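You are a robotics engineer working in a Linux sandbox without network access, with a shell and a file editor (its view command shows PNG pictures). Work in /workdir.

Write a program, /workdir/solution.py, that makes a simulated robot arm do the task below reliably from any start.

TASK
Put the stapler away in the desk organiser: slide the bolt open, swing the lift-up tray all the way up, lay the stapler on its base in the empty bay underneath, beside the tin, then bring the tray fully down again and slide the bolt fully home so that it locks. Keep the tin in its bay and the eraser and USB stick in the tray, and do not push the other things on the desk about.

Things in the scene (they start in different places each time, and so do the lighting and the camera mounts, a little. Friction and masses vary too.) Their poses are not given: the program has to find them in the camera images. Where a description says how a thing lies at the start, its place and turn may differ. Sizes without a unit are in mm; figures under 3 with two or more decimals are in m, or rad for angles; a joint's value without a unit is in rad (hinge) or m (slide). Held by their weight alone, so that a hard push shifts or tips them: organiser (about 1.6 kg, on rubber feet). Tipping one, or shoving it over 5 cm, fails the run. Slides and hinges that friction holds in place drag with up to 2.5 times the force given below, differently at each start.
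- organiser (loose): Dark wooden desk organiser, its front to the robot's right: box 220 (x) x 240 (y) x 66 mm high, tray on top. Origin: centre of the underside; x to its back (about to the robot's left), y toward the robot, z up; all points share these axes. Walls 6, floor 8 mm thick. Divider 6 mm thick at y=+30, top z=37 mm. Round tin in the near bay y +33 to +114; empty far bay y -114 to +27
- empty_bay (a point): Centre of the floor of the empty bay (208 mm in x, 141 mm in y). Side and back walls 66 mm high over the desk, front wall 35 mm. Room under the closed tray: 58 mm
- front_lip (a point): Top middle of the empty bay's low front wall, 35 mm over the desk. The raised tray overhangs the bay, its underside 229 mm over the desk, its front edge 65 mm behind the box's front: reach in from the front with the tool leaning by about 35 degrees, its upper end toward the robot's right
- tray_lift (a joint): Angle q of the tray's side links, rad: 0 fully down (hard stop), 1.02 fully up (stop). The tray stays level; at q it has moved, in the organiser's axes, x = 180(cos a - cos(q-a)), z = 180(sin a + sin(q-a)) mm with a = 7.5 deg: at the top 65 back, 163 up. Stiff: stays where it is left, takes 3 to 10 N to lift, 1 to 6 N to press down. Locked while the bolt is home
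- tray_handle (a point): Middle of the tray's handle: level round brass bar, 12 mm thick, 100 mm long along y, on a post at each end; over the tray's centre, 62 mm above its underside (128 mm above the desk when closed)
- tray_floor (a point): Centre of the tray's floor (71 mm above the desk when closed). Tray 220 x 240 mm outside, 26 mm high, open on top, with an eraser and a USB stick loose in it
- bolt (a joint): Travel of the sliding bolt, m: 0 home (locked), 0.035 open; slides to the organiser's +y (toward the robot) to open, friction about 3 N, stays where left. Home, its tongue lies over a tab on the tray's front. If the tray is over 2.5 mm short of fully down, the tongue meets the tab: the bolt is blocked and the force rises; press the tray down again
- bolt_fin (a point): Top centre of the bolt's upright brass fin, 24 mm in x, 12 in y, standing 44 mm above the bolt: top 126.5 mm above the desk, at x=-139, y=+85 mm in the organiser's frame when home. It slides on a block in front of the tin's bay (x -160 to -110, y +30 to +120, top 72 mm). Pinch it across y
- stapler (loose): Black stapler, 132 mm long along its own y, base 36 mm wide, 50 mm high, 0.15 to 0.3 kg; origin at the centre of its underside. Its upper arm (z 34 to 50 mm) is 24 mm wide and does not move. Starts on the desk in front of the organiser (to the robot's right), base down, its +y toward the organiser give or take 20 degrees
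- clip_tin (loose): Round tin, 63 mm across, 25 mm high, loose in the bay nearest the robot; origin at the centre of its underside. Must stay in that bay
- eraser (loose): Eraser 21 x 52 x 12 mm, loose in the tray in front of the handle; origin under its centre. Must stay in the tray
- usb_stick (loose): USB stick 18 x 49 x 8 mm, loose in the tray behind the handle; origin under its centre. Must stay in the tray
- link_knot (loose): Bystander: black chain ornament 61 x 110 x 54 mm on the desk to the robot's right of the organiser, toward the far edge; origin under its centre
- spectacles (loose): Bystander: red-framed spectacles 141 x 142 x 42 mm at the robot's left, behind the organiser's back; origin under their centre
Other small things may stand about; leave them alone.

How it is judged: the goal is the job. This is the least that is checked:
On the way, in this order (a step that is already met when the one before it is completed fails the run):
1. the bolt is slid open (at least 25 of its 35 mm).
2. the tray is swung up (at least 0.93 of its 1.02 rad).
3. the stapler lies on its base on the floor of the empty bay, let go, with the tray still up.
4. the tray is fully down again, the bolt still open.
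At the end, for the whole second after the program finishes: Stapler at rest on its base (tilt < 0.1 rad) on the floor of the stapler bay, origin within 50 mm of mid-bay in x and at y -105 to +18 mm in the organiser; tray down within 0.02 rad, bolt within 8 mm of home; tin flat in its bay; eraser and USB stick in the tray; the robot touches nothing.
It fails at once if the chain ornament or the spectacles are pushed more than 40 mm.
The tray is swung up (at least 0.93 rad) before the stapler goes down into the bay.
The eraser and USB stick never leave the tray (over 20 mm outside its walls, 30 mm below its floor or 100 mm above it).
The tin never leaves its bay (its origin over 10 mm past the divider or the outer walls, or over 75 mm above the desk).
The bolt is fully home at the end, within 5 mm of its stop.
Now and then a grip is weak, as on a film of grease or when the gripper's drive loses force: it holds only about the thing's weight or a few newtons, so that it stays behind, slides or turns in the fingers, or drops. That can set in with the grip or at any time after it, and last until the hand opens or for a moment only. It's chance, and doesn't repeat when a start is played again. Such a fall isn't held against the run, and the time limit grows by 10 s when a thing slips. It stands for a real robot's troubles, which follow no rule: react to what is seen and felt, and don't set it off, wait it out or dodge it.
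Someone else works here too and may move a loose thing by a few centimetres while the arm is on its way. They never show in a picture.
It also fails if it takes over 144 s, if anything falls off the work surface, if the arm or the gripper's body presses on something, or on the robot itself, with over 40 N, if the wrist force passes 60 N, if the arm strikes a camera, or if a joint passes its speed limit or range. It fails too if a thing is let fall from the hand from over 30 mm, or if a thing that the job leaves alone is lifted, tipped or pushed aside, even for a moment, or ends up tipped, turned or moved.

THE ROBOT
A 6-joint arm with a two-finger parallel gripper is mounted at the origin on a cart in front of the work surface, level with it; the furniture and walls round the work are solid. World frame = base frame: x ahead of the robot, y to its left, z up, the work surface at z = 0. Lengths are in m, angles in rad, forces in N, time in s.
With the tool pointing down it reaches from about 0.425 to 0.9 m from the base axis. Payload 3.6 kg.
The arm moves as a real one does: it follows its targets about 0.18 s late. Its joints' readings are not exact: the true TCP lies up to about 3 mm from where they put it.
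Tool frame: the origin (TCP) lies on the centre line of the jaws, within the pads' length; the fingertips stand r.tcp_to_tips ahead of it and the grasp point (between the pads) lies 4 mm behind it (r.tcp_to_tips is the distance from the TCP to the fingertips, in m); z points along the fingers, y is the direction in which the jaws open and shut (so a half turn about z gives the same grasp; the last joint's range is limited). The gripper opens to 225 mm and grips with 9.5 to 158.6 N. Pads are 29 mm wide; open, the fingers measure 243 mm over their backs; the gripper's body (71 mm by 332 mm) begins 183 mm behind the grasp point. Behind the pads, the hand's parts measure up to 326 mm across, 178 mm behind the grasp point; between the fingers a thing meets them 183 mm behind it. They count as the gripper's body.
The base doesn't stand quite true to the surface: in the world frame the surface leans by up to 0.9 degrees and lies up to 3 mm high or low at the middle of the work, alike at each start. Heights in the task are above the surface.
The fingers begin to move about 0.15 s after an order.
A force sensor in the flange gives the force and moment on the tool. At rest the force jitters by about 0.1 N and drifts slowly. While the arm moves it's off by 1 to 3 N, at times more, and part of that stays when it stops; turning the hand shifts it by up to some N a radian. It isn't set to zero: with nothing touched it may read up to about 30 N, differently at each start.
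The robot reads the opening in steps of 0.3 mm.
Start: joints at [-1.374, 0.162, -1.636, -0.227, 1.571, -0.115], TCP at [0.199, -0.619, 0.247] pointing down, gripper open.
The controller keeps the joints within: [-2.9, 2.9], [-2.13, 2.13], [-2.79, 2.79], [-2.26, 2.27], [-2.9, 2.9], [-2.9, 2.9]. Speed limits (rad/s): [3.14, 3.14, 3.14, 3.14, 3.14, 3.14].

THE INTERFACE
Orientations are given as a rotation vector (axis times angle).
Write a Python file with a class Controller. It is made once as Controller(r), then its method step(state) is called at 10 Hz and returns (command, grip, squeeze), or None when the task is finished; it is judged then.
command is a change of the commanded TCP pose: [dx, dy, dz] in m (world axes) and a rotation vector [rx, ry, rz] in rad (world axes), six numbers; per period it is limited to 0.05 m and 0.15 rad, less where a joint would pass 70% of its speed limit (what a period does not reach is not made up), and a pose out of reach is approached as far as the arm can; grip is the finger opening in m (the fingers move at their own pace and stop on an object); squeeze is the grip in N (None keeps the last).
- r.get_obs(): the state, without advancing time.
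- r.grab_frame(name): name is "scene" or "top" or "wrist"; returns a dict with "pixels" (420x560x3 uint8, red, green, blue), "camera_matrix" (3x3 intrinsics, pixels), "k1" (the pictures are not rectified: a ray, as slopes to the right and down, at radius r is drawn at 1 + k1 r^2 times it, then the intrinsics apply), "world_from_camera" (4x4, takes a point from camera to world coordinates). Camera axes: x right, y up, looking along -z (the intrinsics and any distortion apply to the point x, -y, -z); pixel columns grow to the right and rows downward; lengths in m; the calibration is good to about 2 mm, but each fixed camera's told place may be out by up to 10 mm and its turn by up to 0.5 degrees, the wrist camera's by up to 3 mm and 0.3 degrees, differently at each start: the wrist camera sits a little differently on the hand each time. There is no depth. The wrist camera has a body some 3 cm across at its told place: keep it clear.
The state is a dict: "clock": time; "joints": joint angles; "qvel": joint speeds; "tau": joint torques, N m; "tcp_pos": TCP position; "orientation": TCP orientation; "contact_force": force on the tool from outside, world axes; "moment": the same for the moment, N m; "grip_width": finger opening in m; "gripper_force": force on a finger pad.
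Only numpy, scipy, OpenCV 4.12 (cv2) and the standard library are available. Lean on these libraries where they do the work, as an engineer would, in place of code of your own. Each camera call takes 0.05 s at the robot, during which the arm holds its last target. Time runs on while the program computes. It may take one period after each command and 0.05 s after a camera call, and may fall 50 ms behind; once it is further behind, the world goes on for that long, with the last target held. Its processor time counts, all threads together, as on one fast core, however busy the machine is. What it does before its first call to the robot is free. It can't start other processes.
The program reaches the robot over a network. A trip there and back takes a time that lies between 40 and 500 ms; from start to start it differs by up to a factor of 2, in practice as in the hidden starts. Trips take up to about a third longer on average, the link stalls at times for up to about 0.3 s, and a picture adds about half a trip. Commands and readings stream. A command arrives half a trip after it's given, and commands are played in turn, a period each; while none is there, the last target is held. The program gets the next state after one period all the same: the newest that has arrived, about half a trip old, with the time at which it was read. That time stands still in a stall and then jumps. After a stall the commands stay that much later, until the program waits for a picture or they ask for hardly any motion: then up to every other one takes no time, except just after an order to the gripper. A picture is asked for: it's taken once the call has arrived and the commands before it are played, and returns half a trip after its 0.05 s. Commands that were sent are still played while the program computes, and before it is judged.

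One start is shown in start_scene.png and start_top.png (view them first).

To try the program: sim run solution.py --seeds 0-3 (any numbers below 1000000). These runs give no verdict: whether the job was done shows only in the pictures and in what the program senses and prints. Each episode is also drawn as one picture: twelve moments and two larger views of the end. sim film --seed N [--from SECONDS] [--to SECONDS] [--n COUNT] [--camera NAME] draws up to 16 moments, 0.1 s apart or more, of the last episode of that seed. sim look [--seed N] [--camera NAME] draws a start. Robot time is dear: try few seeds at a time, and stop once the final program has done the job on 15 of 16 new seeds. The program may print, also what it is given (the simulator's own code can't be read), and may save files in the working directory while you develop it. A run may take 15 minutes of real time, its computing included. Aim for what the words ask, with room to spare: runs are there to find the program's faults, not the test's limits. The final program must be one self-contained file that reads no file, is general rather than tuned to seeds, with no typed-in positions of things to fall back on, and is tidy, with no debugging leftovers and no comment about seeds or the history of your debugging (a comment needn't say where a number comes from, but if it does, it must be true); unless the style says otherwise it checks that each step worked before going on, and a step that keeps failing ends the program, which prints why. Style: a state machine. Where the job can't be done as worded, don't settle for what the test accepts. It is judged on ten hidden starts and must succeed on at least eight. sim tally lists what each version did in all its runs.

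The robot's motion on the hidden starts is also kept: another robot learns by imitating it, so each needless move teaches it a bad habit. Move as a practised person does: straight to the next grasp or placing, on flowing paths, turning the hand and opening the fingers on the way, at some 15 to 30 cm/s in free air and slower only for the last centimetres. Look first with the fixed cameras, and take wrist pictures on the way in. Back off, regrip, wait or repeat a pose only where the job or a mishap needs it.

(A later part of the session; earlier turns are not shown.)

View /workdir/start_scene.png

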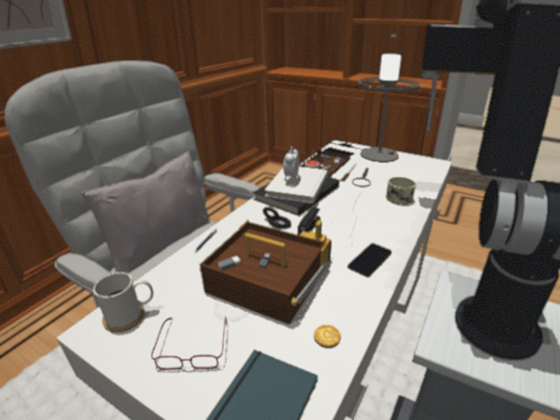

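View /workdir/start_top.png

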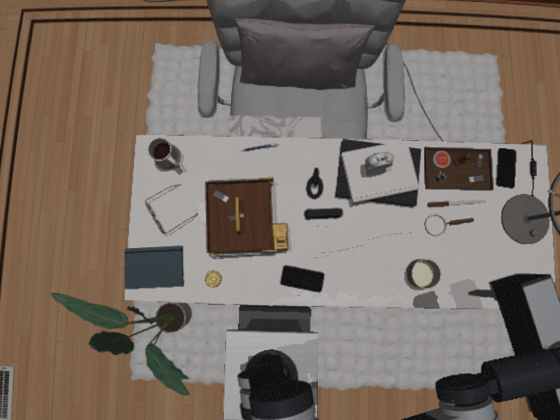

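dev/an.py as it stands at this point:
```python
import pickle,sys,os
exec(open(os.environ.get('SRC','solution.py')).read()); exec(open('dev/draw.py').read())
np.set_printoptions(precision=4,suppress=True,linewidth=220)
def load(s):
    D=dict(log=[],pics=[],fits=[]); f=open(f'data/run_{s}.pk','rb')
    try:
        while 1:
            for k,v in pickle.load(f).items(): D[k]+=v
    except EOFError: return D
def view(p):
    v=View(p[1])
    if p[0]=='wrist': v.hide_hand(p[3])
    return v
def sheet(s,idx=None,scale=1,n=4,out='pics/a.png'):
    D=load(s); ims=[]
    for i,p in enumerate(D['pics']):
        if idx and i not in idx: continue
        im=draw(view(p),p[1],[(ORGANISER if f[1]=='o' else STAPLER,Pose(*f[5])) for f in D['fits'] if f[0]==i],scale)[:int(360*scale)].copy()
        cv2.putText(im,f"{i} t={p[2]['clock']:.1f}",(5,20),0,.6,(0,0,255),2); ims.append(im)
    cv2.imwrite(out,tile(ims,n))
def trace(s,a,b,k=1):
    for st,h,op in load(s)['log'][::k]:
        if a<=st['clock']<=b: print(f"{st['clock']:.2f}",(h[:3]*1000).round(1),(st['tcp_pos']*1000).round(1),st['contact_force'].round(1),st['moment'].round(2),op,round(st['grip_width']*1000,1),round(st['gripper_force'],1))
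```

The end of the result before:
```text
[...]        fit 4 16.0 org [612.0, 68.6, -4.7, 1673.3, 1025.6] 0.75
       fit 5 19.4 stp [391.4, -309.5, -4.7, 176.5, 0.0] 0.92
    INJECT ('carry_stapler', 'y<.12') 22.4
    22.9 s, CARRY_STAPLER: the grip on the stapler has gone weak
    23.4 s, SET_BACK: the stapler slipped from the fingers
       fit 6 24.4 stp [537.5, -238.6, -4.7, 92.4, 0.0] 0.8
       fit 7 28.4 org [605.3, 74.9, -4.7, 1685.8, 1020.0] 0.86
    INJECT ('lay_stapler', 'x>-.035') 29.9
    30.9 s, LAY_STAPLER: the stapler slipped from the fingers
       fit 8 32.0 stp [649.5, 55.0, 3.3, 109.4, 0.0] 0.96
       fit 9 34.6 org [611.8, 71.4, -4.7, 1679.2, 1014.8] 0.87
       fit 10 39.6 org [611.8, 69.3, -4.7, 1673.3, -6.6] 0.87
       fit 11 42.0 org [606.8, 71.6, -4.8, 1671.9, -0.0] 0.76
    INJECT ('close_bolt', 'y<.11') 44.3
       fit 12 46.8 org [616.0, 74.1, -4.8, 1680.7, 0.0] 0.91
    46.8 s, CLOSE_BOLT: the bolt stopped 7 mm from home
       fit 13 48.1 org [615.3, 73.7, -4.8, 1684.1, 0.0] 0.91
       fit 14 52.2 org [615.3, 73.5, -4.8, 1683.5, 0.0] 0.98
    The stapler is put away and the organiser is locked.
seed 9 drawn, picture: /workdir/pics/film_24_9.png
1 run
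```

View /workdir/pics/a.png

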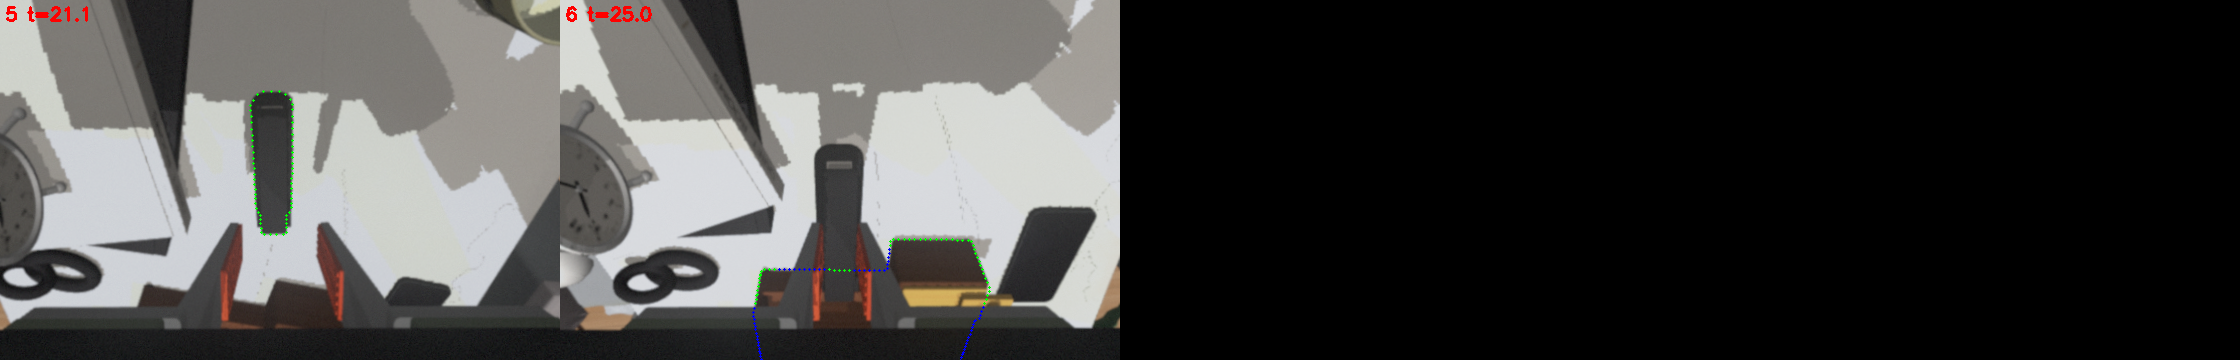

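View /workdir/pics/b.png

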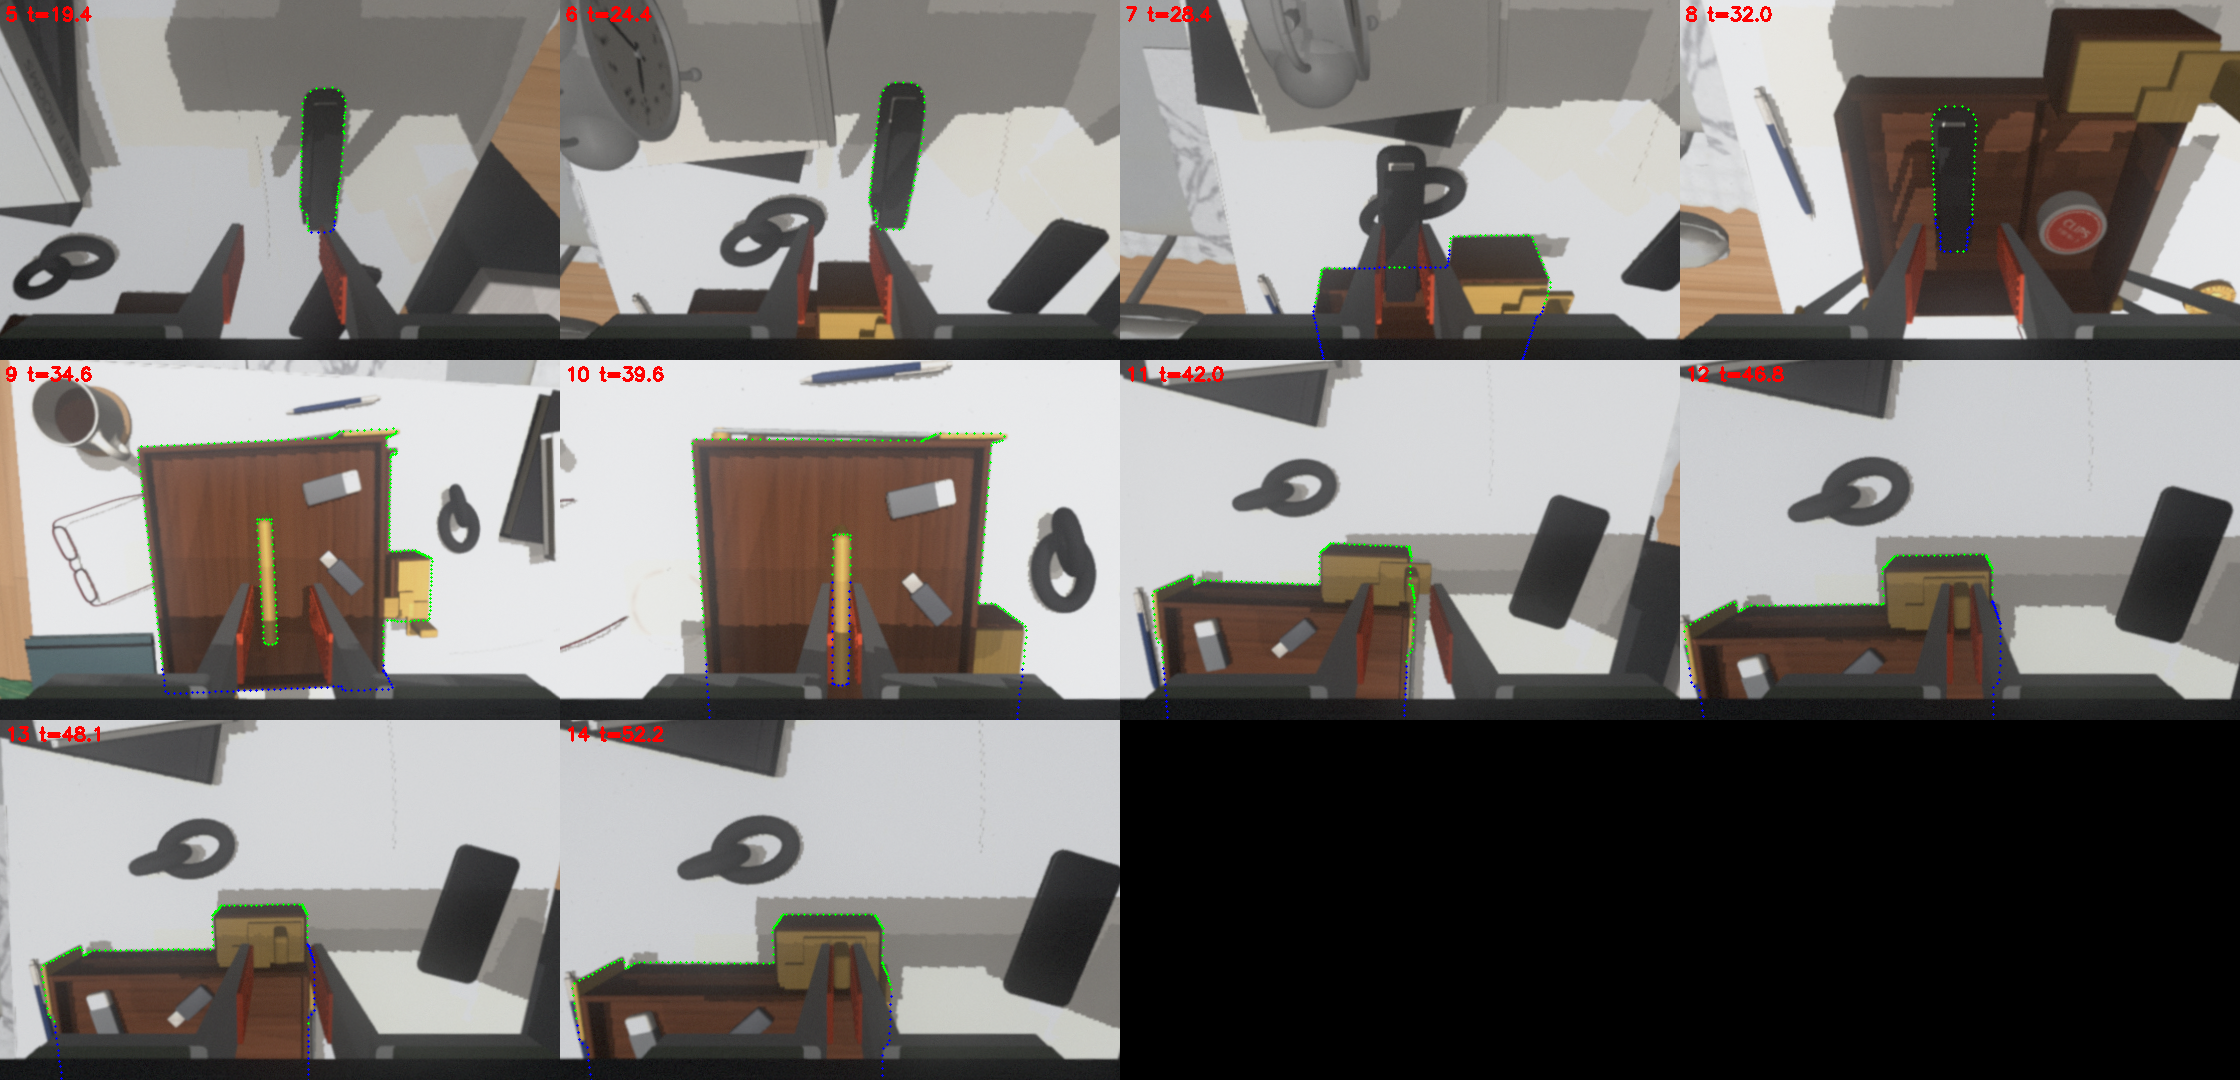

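```bash
cd /workdir; python3 -c "
exec(open('dev/an.py').read()); trace(4,25.9,28);print(); trace(9,43.4,46.9);print(); trace(9,5.5,8.3);print(); trace(9,49.6,52.2)"; sim film --seed 4 --from 26.3 --to 27.7 --n 8 --camera wrist
```

```text
25.99 [ 577.  -116.   106.6] [ 554.1 -242.8  111.6] [-17.4  -2.2  -5.7] [-2.27  0.69  0.35] 0.0 23.8 30.0
26.08 [580.3 -98.3 106. ] [ 556.7 -229.5  111.2] [-16.4  -2.   -7.1] [-2.19  0.65  0.35] 0.0 23.8 30.0
26.19 [583.5 -80.6 105.3] [ 560.1 -211.4  110.5] [-16.   -0.8  -7.4] [-2.14  0.65  0.36] 0.0 23.8 30.0
26.29 [586.7 -62.9 104.7] [ 563.2 -194.   109.8] [-17.   -0.4  -7.6] [-2.12  0.65  0.35] 0.0 23.8 30.0
26.39 [589.4 -48.4 102.6] [ 566.4 -176.4  109.2] [-17.3  -0.8  -7.5] [-2.13  0.64  0.35] 0.0 23.8 30.0
26.48 [591.1 -38.8  98.1] [ 569.4 -160.3  108.7] [-17.9  -0.4  -6.7] [-2.13  0.66  0.36] 0.0 23.8 30.0
26.58 [591.9 -34.4  91.2] [ 572.6 -142.6  108. ] [-15.4  -0.9  -7.1] [-2.11  0.63  0.37] 0.0 23.8 30.0
26.69 [592.  -34.   82.4] [ 576.1 -123.5  107.3] [-14.   -1.3  -6.6] [-2.12  0.66  0.35] 0.0 23.8 30.0
26.77 [592.  -34.   74.5] [ 579.  -108.8  106.9] [-15.1  -1.4  -6.2] [-1.86  0.59  0.35] 0.0 27.1 0.0
26.88 [592.  -34.   68.7] [582.6 -89.6 106.4] [-16.8  -0.1  -3.7] [-1.84  0.6   0.34] 0.0 29.6 0.0
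26.98 [592.  -34.   65.1] [585.6 -72.3 105.5] [-16.3   1.   -3.9] [-1.76  0.58  0.36] 0.0 29.9 0.0
27.09 [592.  -34.   63.3] [588.5 -56.  103.6] [-16.    0.5  -4.7] [-1.65  0.62  0.37] 0.0 24.7 0.0
27.19 [591.7 -35.7  66.8] [591.  -45.2 102. ] [-17.    2.5  -2.9] [-1.52  0.7   0.41] 0.056 12.2 0.0
27.29 [590.9 -40.7  77.1] [592.8 -39.   97.2] [-16.    1.3  -3.6] [-1.6   0.58  0.35] 0.056 1.9 0.0
27.38 [589.9 -47.   90. ] [592.7 -36.3  89.3] [-15.7   0.4  -5.2] [-1.76  0.59  0.34] 0.056 0.6 0.0

43.48 [502.9 -78.6 104.7] [502.8 -79.7 106.3] [ -7.7  -5.6 -10.1] [-0.13  0.06  0.06] 0.0 42.1 0.0
43.57 [502.9 -78.6 104.7] [502.8 -79.7 105.7] [-7.6 -5.2 -9.5] [-0.09  0.12  0.04] 0.0 38.2 0.0
43.67 [502.9 -78.6 104.7] [502.9 -79.7 105.5] [-7.2 -5.2 -9.2] [-0.1   0.11  0.06] 0.0 26.3 0.0
43.77 [502.9 -78.6 104.7] [503.1 -79.6 105.4] [  5.1   0.  -14.6] [ 1.65 -3.85  0.09] 0.0 13.0 5.5
43.88 [503.4 -78.6 104.8] [502.9 -79.7 105.3] [-9.4 -5.6 -7.3] [-0.07  0.65  0.15] 0.0 11.9 12.0
43.98 [504.9 -78.4 104.8] [503.  -79.7 105.4] [-9.5 -5.5 -7.2] [-0.04  0.67  0.15] 0.0 11.9 12.0
44.08 [507.4 -78.2 104.8] [502.9 -79.6 105.4] [-9.8 -8.  -6.5] [-0.87  0.82  0.13] 0.0 11.9 12.0
44.17 [510.8 -77.8 104.9] [502.9 -79.6 105.3] [-9.7 -8.8 -6.4] [-1.21  0.78  0.11] 0.0 11.9 12.0
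44.27 [514.3 -77.5 104.9] [502.9 -79.6 105.4] [-9.8 -9.9 -6.1] [-1.54  0.81  0.11] 0.0 11.9 12.0
44.38 [517.7 -77.1 105. ] [503.  -79.7 105.1] [ -9.8 -10.9   3. ] [-1.87  0.9   0.11] 0.0 11.9 12.0
44.47 [521.2 -76.8 105.1] [503.4 -79.6 104.7] [-10.4 -12.   13.8] [-2.18  0.91  0.08] 0.0 11.9 12.0
44.57 [524.7 -76.4 105.1] [504.1 -79.1 103.8] [-11.1 -10.9  12.4] [-1.93  1.05  0.1 ] 0.0 11.9 12.0
44.67 [528.2 -76.1 105.2] [506.8 -78.8 103.8] [-10.4 -11.2  11.2] [-2.01  1.    0.09] 0.0 11.9 12.0
44.77 [531.6 -75.7 105.3] [509.  -77.7 102.3] [ -8.2  -5.6 -11.3] [-0.12  0.13  0.05] 0.0 16.3 0.0
44.87 [534.3 -75.5 105.3] [512.5 -77.4 102.4] [-10.5  -4.7 -11.7] [0.2  1.16 0.04] 0.0 19.4 1.7
44.97 [536.1 -75.3 105.3] [516.9 -77.3 103.2] [-11.   -5.6 -13. ] [-0.02  1.18  0.06] 0.0 19.9 1.7
45.07 [537.1 -75.2 105.3] [521.2 -77.3 104.1] [-10.5  -5.2 -13.8] [-0.01  1.27  0.06] 0.0 16.3 1.7
45.17 [537.6 -75.1 105.3] [525.  -77.  104.5] [-10.3  -7.9 -17.4] [-0.63  0.97  0.1 ] 0.0 11.9 12.0
45.27 [538.1 -75.1 105.3] [528.6 -76.6 104.7] [ -8.9  -6.6 -19.4] [-0.4   0.54  0.23] 0.0 11.9 12.0
45.38 [538.6 -75.  105.3] [532.2 -75.8 105.2] [ -8.9  -5.9 -19.9] [-0.27  0.43  0.3 ] 0.0 11.9 12.0
45.47 [539.1 -75.  105.3] [534.4 -75.7 105.4] [ -9.7  -8.7 -18.7] [-1.29  0.96  0.33] 0.0 11.9 12.0
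45.58 [539.6 -74.9 105.3] [536.1 -75.7 105.6] [-10.8  -8.  -19.4] [-1.1   1.03  0.34] 0.0 12.2 12.0
45.67 [539.9 -74.9 105.3] [537.  -75.6 105.7] [-10.7  -8.  -18.8] [-1.04  1.03  0.39] 0.0 12.2 12.0
45.77 [540.2 -74.9 105.3] [537.6 -75.6 105.7] [-10.4  -8.2 -18.9] [-1.05  1.03  0.38] 0.0 12.2 12.0
45.88 [540.3 -74.8 105.3] [538.3 -75.5 105.8] [-10.7  -8.3 -19.1] [-1.04  1.03  0.39] 0.0 12.2 12.0
45.97 [540.3 -74.8 105.3] [538.8 -75.4 105.8] [-10.4  -8.3 -19. ] [-1.08  1.03  0.4 ] 0.0 12.2 12.0
46.07 [540.3 -74.8 105.3] [539.3 -75.4 105.8] [-10.7  -8.3 -19.2] [-1.08  1.03  0.39] 0.0 12.2 12.0
46.17 [540.3 -74.8 105.3] [539.7 -75.3 105.8] [-10.6  -8.2 -19.1] [-1.08  1.01  0.41] 0.0 12.2 12.0
46.27 [540.3 -74.8 105.3] [540.  -75.3 105.8] [-10.6  -7.8 -18.9] [-1.06  1.03  0.41] 0.042 12.2 12.0
46.37 [540.3 -74.8 107.9] [540.2 -75.3 105.8] [-10.7  -7.9 -19.2] [-1.08  1.01  0.39] 0.042 12.2 12.0

5.58 [539.8 -72.1 103.7] [540.1 -72.3 104.6] [-7.1 -5.1 -9.2] [-0.09  0.11  0.05] 0.0 26.3 0.0
5.67 [539.8 -72.1 103.7] [539.9 -72.4 104.4] [-10.5  -6.2  -6.6] [-0.37  1.23  0.07] 0.0 13.0 1.7
5.78 [539.3 -72.1 103.7] [539.9 -72.4 104.4] [-9.6 -5.6 -6.3] [-0.15  0.95  0.18] 0.0 11.9 12.0
5.88 [537.8 -72.3 103.7] [539.9 -72.4 104.4] [-9.7 -5.7 -6.6] [-0.16  0.94  0.18] 0.0 11.9 12.0
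5.97 [535.3 -72.6 103.8] [539.9 -72.4 104.4] [-9.6 -5.6 -6.3] [-0.14  0.92  0.19] 0.0 11.9 12.0
6.08 [531.9 -73.  103.9] [539.9 -72.4 104.4] [-9.8 -5.7 -6.2] [-0.13  0.94  0.18] 0.0 11.9 12.0
6.17 [528.5 -73.3 103.9] [539.9 -72.4 104.4] [-9.8 -5.7 -6.3] [-0.16  0.93  0.17] 0.0 11.9 12.0
6.28 [525.  -73.7 104. ] [539.8 -72.4 104.3] [-8.3 -6.  -1.8] [-0.34  0.42  0.18] 0.0 11.9 12.0
6.38 [521.5 -74.1 104.1] [539.6 -72.6 103.9] [-4.3 -1.9  6.1] [ 1.19 -1.02  0.18] 0.0 11.9 12.0
6.47 [518.  -74.5 104.1] [538.7 -72.9 103.6] [-3.4  0.3 12.9] [ 1.84 -1.06  0.19] 0.0 11.9 12.0
6.58 [514.5 -74.9 104.2] [535.9 -73.2 103.6] [-4.2  0.8 12.6] [ 1.86 -1.04  0.17] 0.0 11.9 12.0
6.68 [511.1 -75.3 104.3] [532.7 -73.6 103.6] [-4.3  0.7 12. ] [ 1.83 -1.02  0.16] 0.0 11.9 12.0
6.78 [508.  -75.6 104.3] [529.4 -73.8 103.6] [-4.3  0.1 11.4] [ 1.83 -1.06  0.16] 0.0 11.9 12.0
6.88 [505.8 -75.9 104.4] [525.6 -74.3 103.6] [-4.2  0.2 11.1] [ 1.83 -1.02  0.16] 0.0 11.9 12.0
6.97 [504.5 -76.  104.4] [522.7 -74.6 103.6] [-4.3  0.5 10.9] [ 1.85 -1.04  0.15] 0.0 11.9 12.0
7.08 [503.9 -76.1 104.4] [518.7 -74.9 103.5] [-4.   0.3  9.6] [ 1.86 -1.06  0.15] 0.0 11.9 12.0
7.17 [503.4 -76.1 104.4] [515.2 -75.3 103.5] [-4.3 -0.2  9.2] [ 1.84 -1.05  0.14] 0.0 11.9 12.0
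7.28 [502.9 -76.2 104.4] [512.  -75.6 103.5] [-4.3  0.2  8.5] [ 1.86 -1.02  0.13] 0.0 11.9 12.0
7.38 [502.4 -76.2 104.4] [509.3 -75.9 103.5] [-4.2 -0.3  8.4] [ 1.88 -1.    0.13] 0.0 11.9 12.0
7.47 [501.9 -76.3 104.4] [507.4 -76.1 103.5] [-5.2  0.4  7.9] [ 1.9  -1.    0.13] 0.0 11.9 12.0
7.58 [504.5 -76.  104.4] [506.5 -76.1 103.6] [ 2.2 -0.3  3.9] [ 1.54 -3.39  0.1 ] 0.0 11.9 12.0
7.67 [504.5 -76.  104.4] [506.1 -76.1 103.6] [ 3.7 -0.8  1.1] [ 1.39 -3.81  0.05] 0.042 11.9 12.0
7.78 [504.5 -76.  107. ] [505.5 -76.2 103.6] [ 3.8 -0.8  1. ] [ 1.36 -3.84  0.03] 0.042 11.9 12.0

49.65 [539.8 -74.8 104.7] [540.2 -74.3 105.8] [-7.4 -5.  -9.4] [-0.09  0.11  0.04] 0.0 37.4 0.0
49.73 [539.8 -74.8 104.7] [540.1 -74.3 105.6] [-7.5 -4.9 -9. ] [-0.11  0.09  0.04] 0.0 27.4 0.0
49.83 [539.8 -74.8 104.7] [540.  -74.4 105.4] [-7.4 -5.4 -8.9] [-0.09  0.12  0.04] 0.0 14.1 0.0
49.95 [540.3 -74.8 104.8] [540.  -74.5 105.3] [-7.1 -4.2 -9.1] [ 0.43 -0.12  0.1 ] 0.0 11.9 12.0
50.04 [541.7 -74.6 104.9] [540.  -74.6 105.3] [-5.8 -0.4 -9.1] [ 1.62 -0.6   0.13] 0.0 11.9 12.0
50.14 [543.8 -74.4 105.1] [540.  -74.6 105.3] [-5.4  1.  -9.2] [ 2.12 -0.77  0.14] 0.0 11.9 12.0
50.24 [545.8 -74.1 105.2] [540.  -74.6 105.3] [-5.5  1.1 -9.3] [ 2.16 -0.79  0.14] 0.0 11.9 12.0
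50.34 [547.1 -74.  105.3] [540.  -74.6 105.3] [-5.5  0.8 -7.9] [ 2.04 -0.72  0.15] 0.0 11.9 12.0
50.44 [547.7 -73.9 105.3] [539.9 -74.6 105.1] [-6.6 -1.4 -0.1] [ 1.34 -0.31  0.14] 0.0 11.9 12.0
50.55 [548.2 -73.9 105.3] [540.2 -74.8 104.7] [-10.8  -3.8  15. ] [0.47 1.17 0.12] 0.0 11.9 12.0
50.64 [548.7 -73.8 105.3] [540.6 -74.9 104. ] [-11.5  -2.4  12.7] [0.94 1.29 0.13] 0.0 11.9 12.0
50.75 [549.2 -73.7 105.3] [542.3 -75.1 103.9] [-12.5   6.7  11.2] [4.01 1.61 0.13] 0.0 11.9 12.0
50.84 [549.7 -73.7 105.3] [543.7 -75.  103.9] [-12.5   8.9  10. ] [4.64 1.61 0.15] 0.0 11.9 12.0
50.94 [550.1 -73.6 105.3] [544.8 -75.  103.9] [-12.7   9.2   9.1] [5.02 1.68 0.14] 0.0 11.9 12.0
51.05 [550.4 -73.6 105.3] [545.5 -75.  103.9] [-12.2   8.6   8.8] [4.85 1.64 0.15] 0.0 11.9 12.0
51.14 [550.5 -73.6 105.3] [546.1 -74.8 103.9] [-12.7   8.6   8.4] [4.74 1.64 0.17] 0.0 11.9 12.0
51.25 [550.5 -73.6 105.3] [546.8 -74.8 104. ] [-12.6   8.8   7.8] [4.83 1.64 0.14] 0.0 11.9 12.0
51.34 [550.5 -73.6 105.3] [547.2 -74.8 104. ] [-12.7   9.    8. ] [4.88 1.64 0.13] 0.0 11.9 12.0
51.44 [550.5 -73.6 105.3] [547.7 -74.7 104. ] [-12.5   9.1   7.7] [4.91 1.63 0.1 ] 0.0 11.9 12.0
51.54 [550.5 -73.6 105.3] [548.  -74.6 103.9] [-12.6   9.2   7.5] [4.94 1.65 0.1 ] 0.0 11.9 12.0
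51.65 [550.5 -73.6 105.3] [548.3 -74.6 104. ] [-12.7   9.1   7.7] [4.95 1.63 0.1 ] 0.042 11.9 12.0
51.74 [550.5 -73.6 107.9] [548.4 -74.6 104. ] [-12.8   9.1   7.6] [4.94 1.62 0.1 ] 0.042 11.9 12.0
picture: /workdir/pics/part_0_4.png
```

View /workdir/pics/part_0_4.png

```bash
cd /workdir; python3 -c "
exec(open('dev/an.py').read())
ims=[]
for s,i in ((9,2),(9,1),(9,14),(8,1),(8,11),(7,11)):
    p=load(s)['pics'][i]; ims.append(cv2.resize(p[1]['pixels'][180:260,200:330,::-1],None,fx=5,fy=5,interpolation=cv2.INTER_CUBIC))
cv2.imwrite('pics/a.png',tile(ims,3))
for s in (2,3,5,6,7,8):
    D=load(s); t=D['pics'][11][2]['clock']; F0=D['pics'][10][2]['contact_force']
    print(s,[float(round((l[0]['contact_force']-F0)[0])) for l in D['log'] if t-2.4<l[0]['clock']<t])
"
```

View /workdir/pics/a.png

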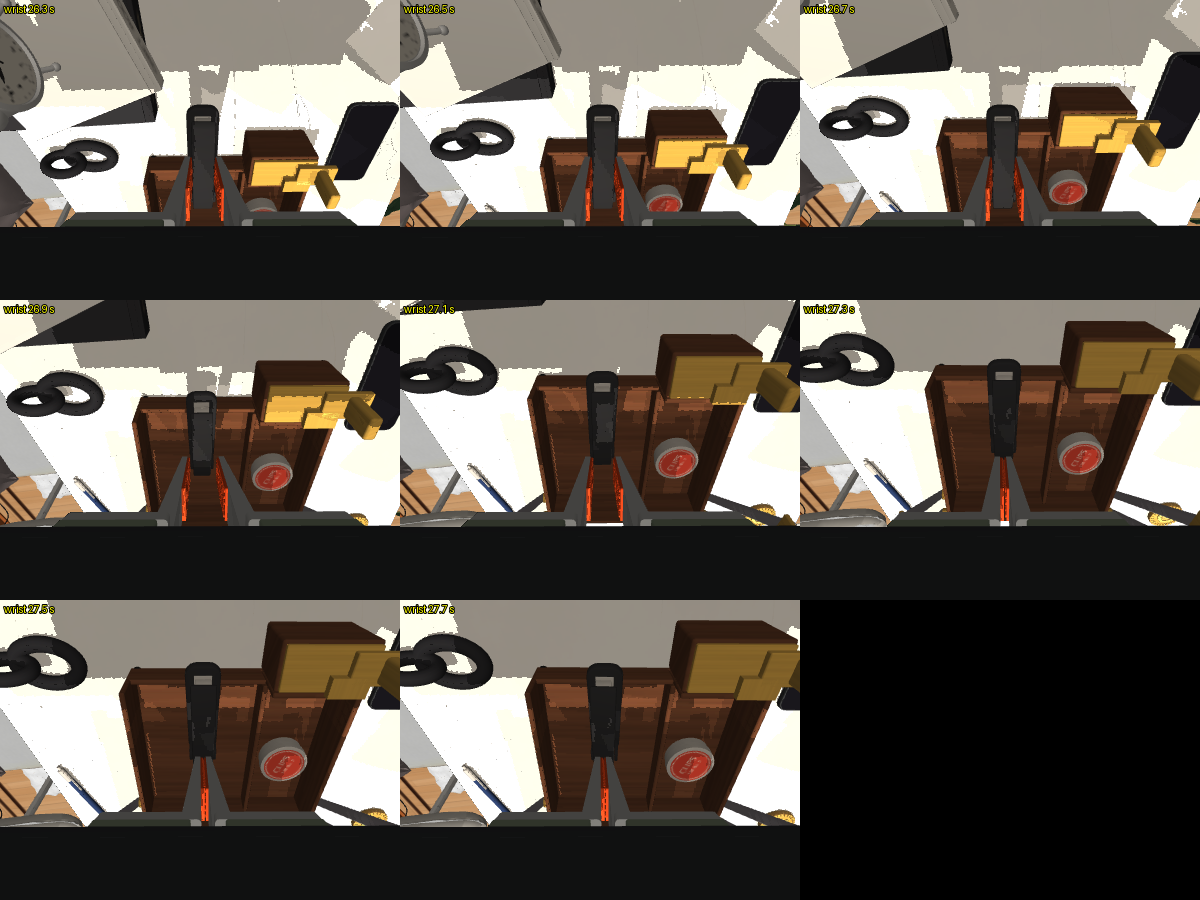

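```text
2 [-3.0, -4.0, -4.0, -5.0, -5.0, -6.0, -5.0, -5.0, -5.0, -5.0, -5.0, -6.0, -5.0, -5.0, -5.0, -5.0, -5.0]
3 [-3.0, -4.0, -3.0, -4.0, -3.0, -5.0, -4.0, -4.0, -3.0, -3.0, -3.0, -4.0, -4.0, -4.0, -4.0, -7.0, -9.0, -11.0, -12.0]
5 [-6.0, -6.0, -7.0, -6.0, -6.0, -5.0, -6.0, -6.0, -5.0, -6.0, -5.0, -5.0, -6.0, -5.0, -5.0, -6.0, -5.0, -5.0, -5.0]
6 [-6.0, -6.0, -6.0, -6.0, -6.0, -6.0, -6.0, -5.0, -5.0, -5.0, -6.0, -6.0, -6.0, -6.0, -6.0, -9.0, -9.0, -11.0, -12.0]
7 [-4.0, -4.0, -4.0, -5.0, -5.0, -5.0, -5.0, -4.0, -4.0, -5.0, -5.0, -4.0, -4.0, -4.0, -5.0, -5.0, -5.0, -6.0]
8 [-6.0, -6.0, -6.0, -5.0, -6.0, -6.0, -6.0, -6.0, -6.0, -6.0, -5.0, -5.0, -6.0, -6.0, -6.0, -6.0, -7.0, -8.0, -10.0]
```

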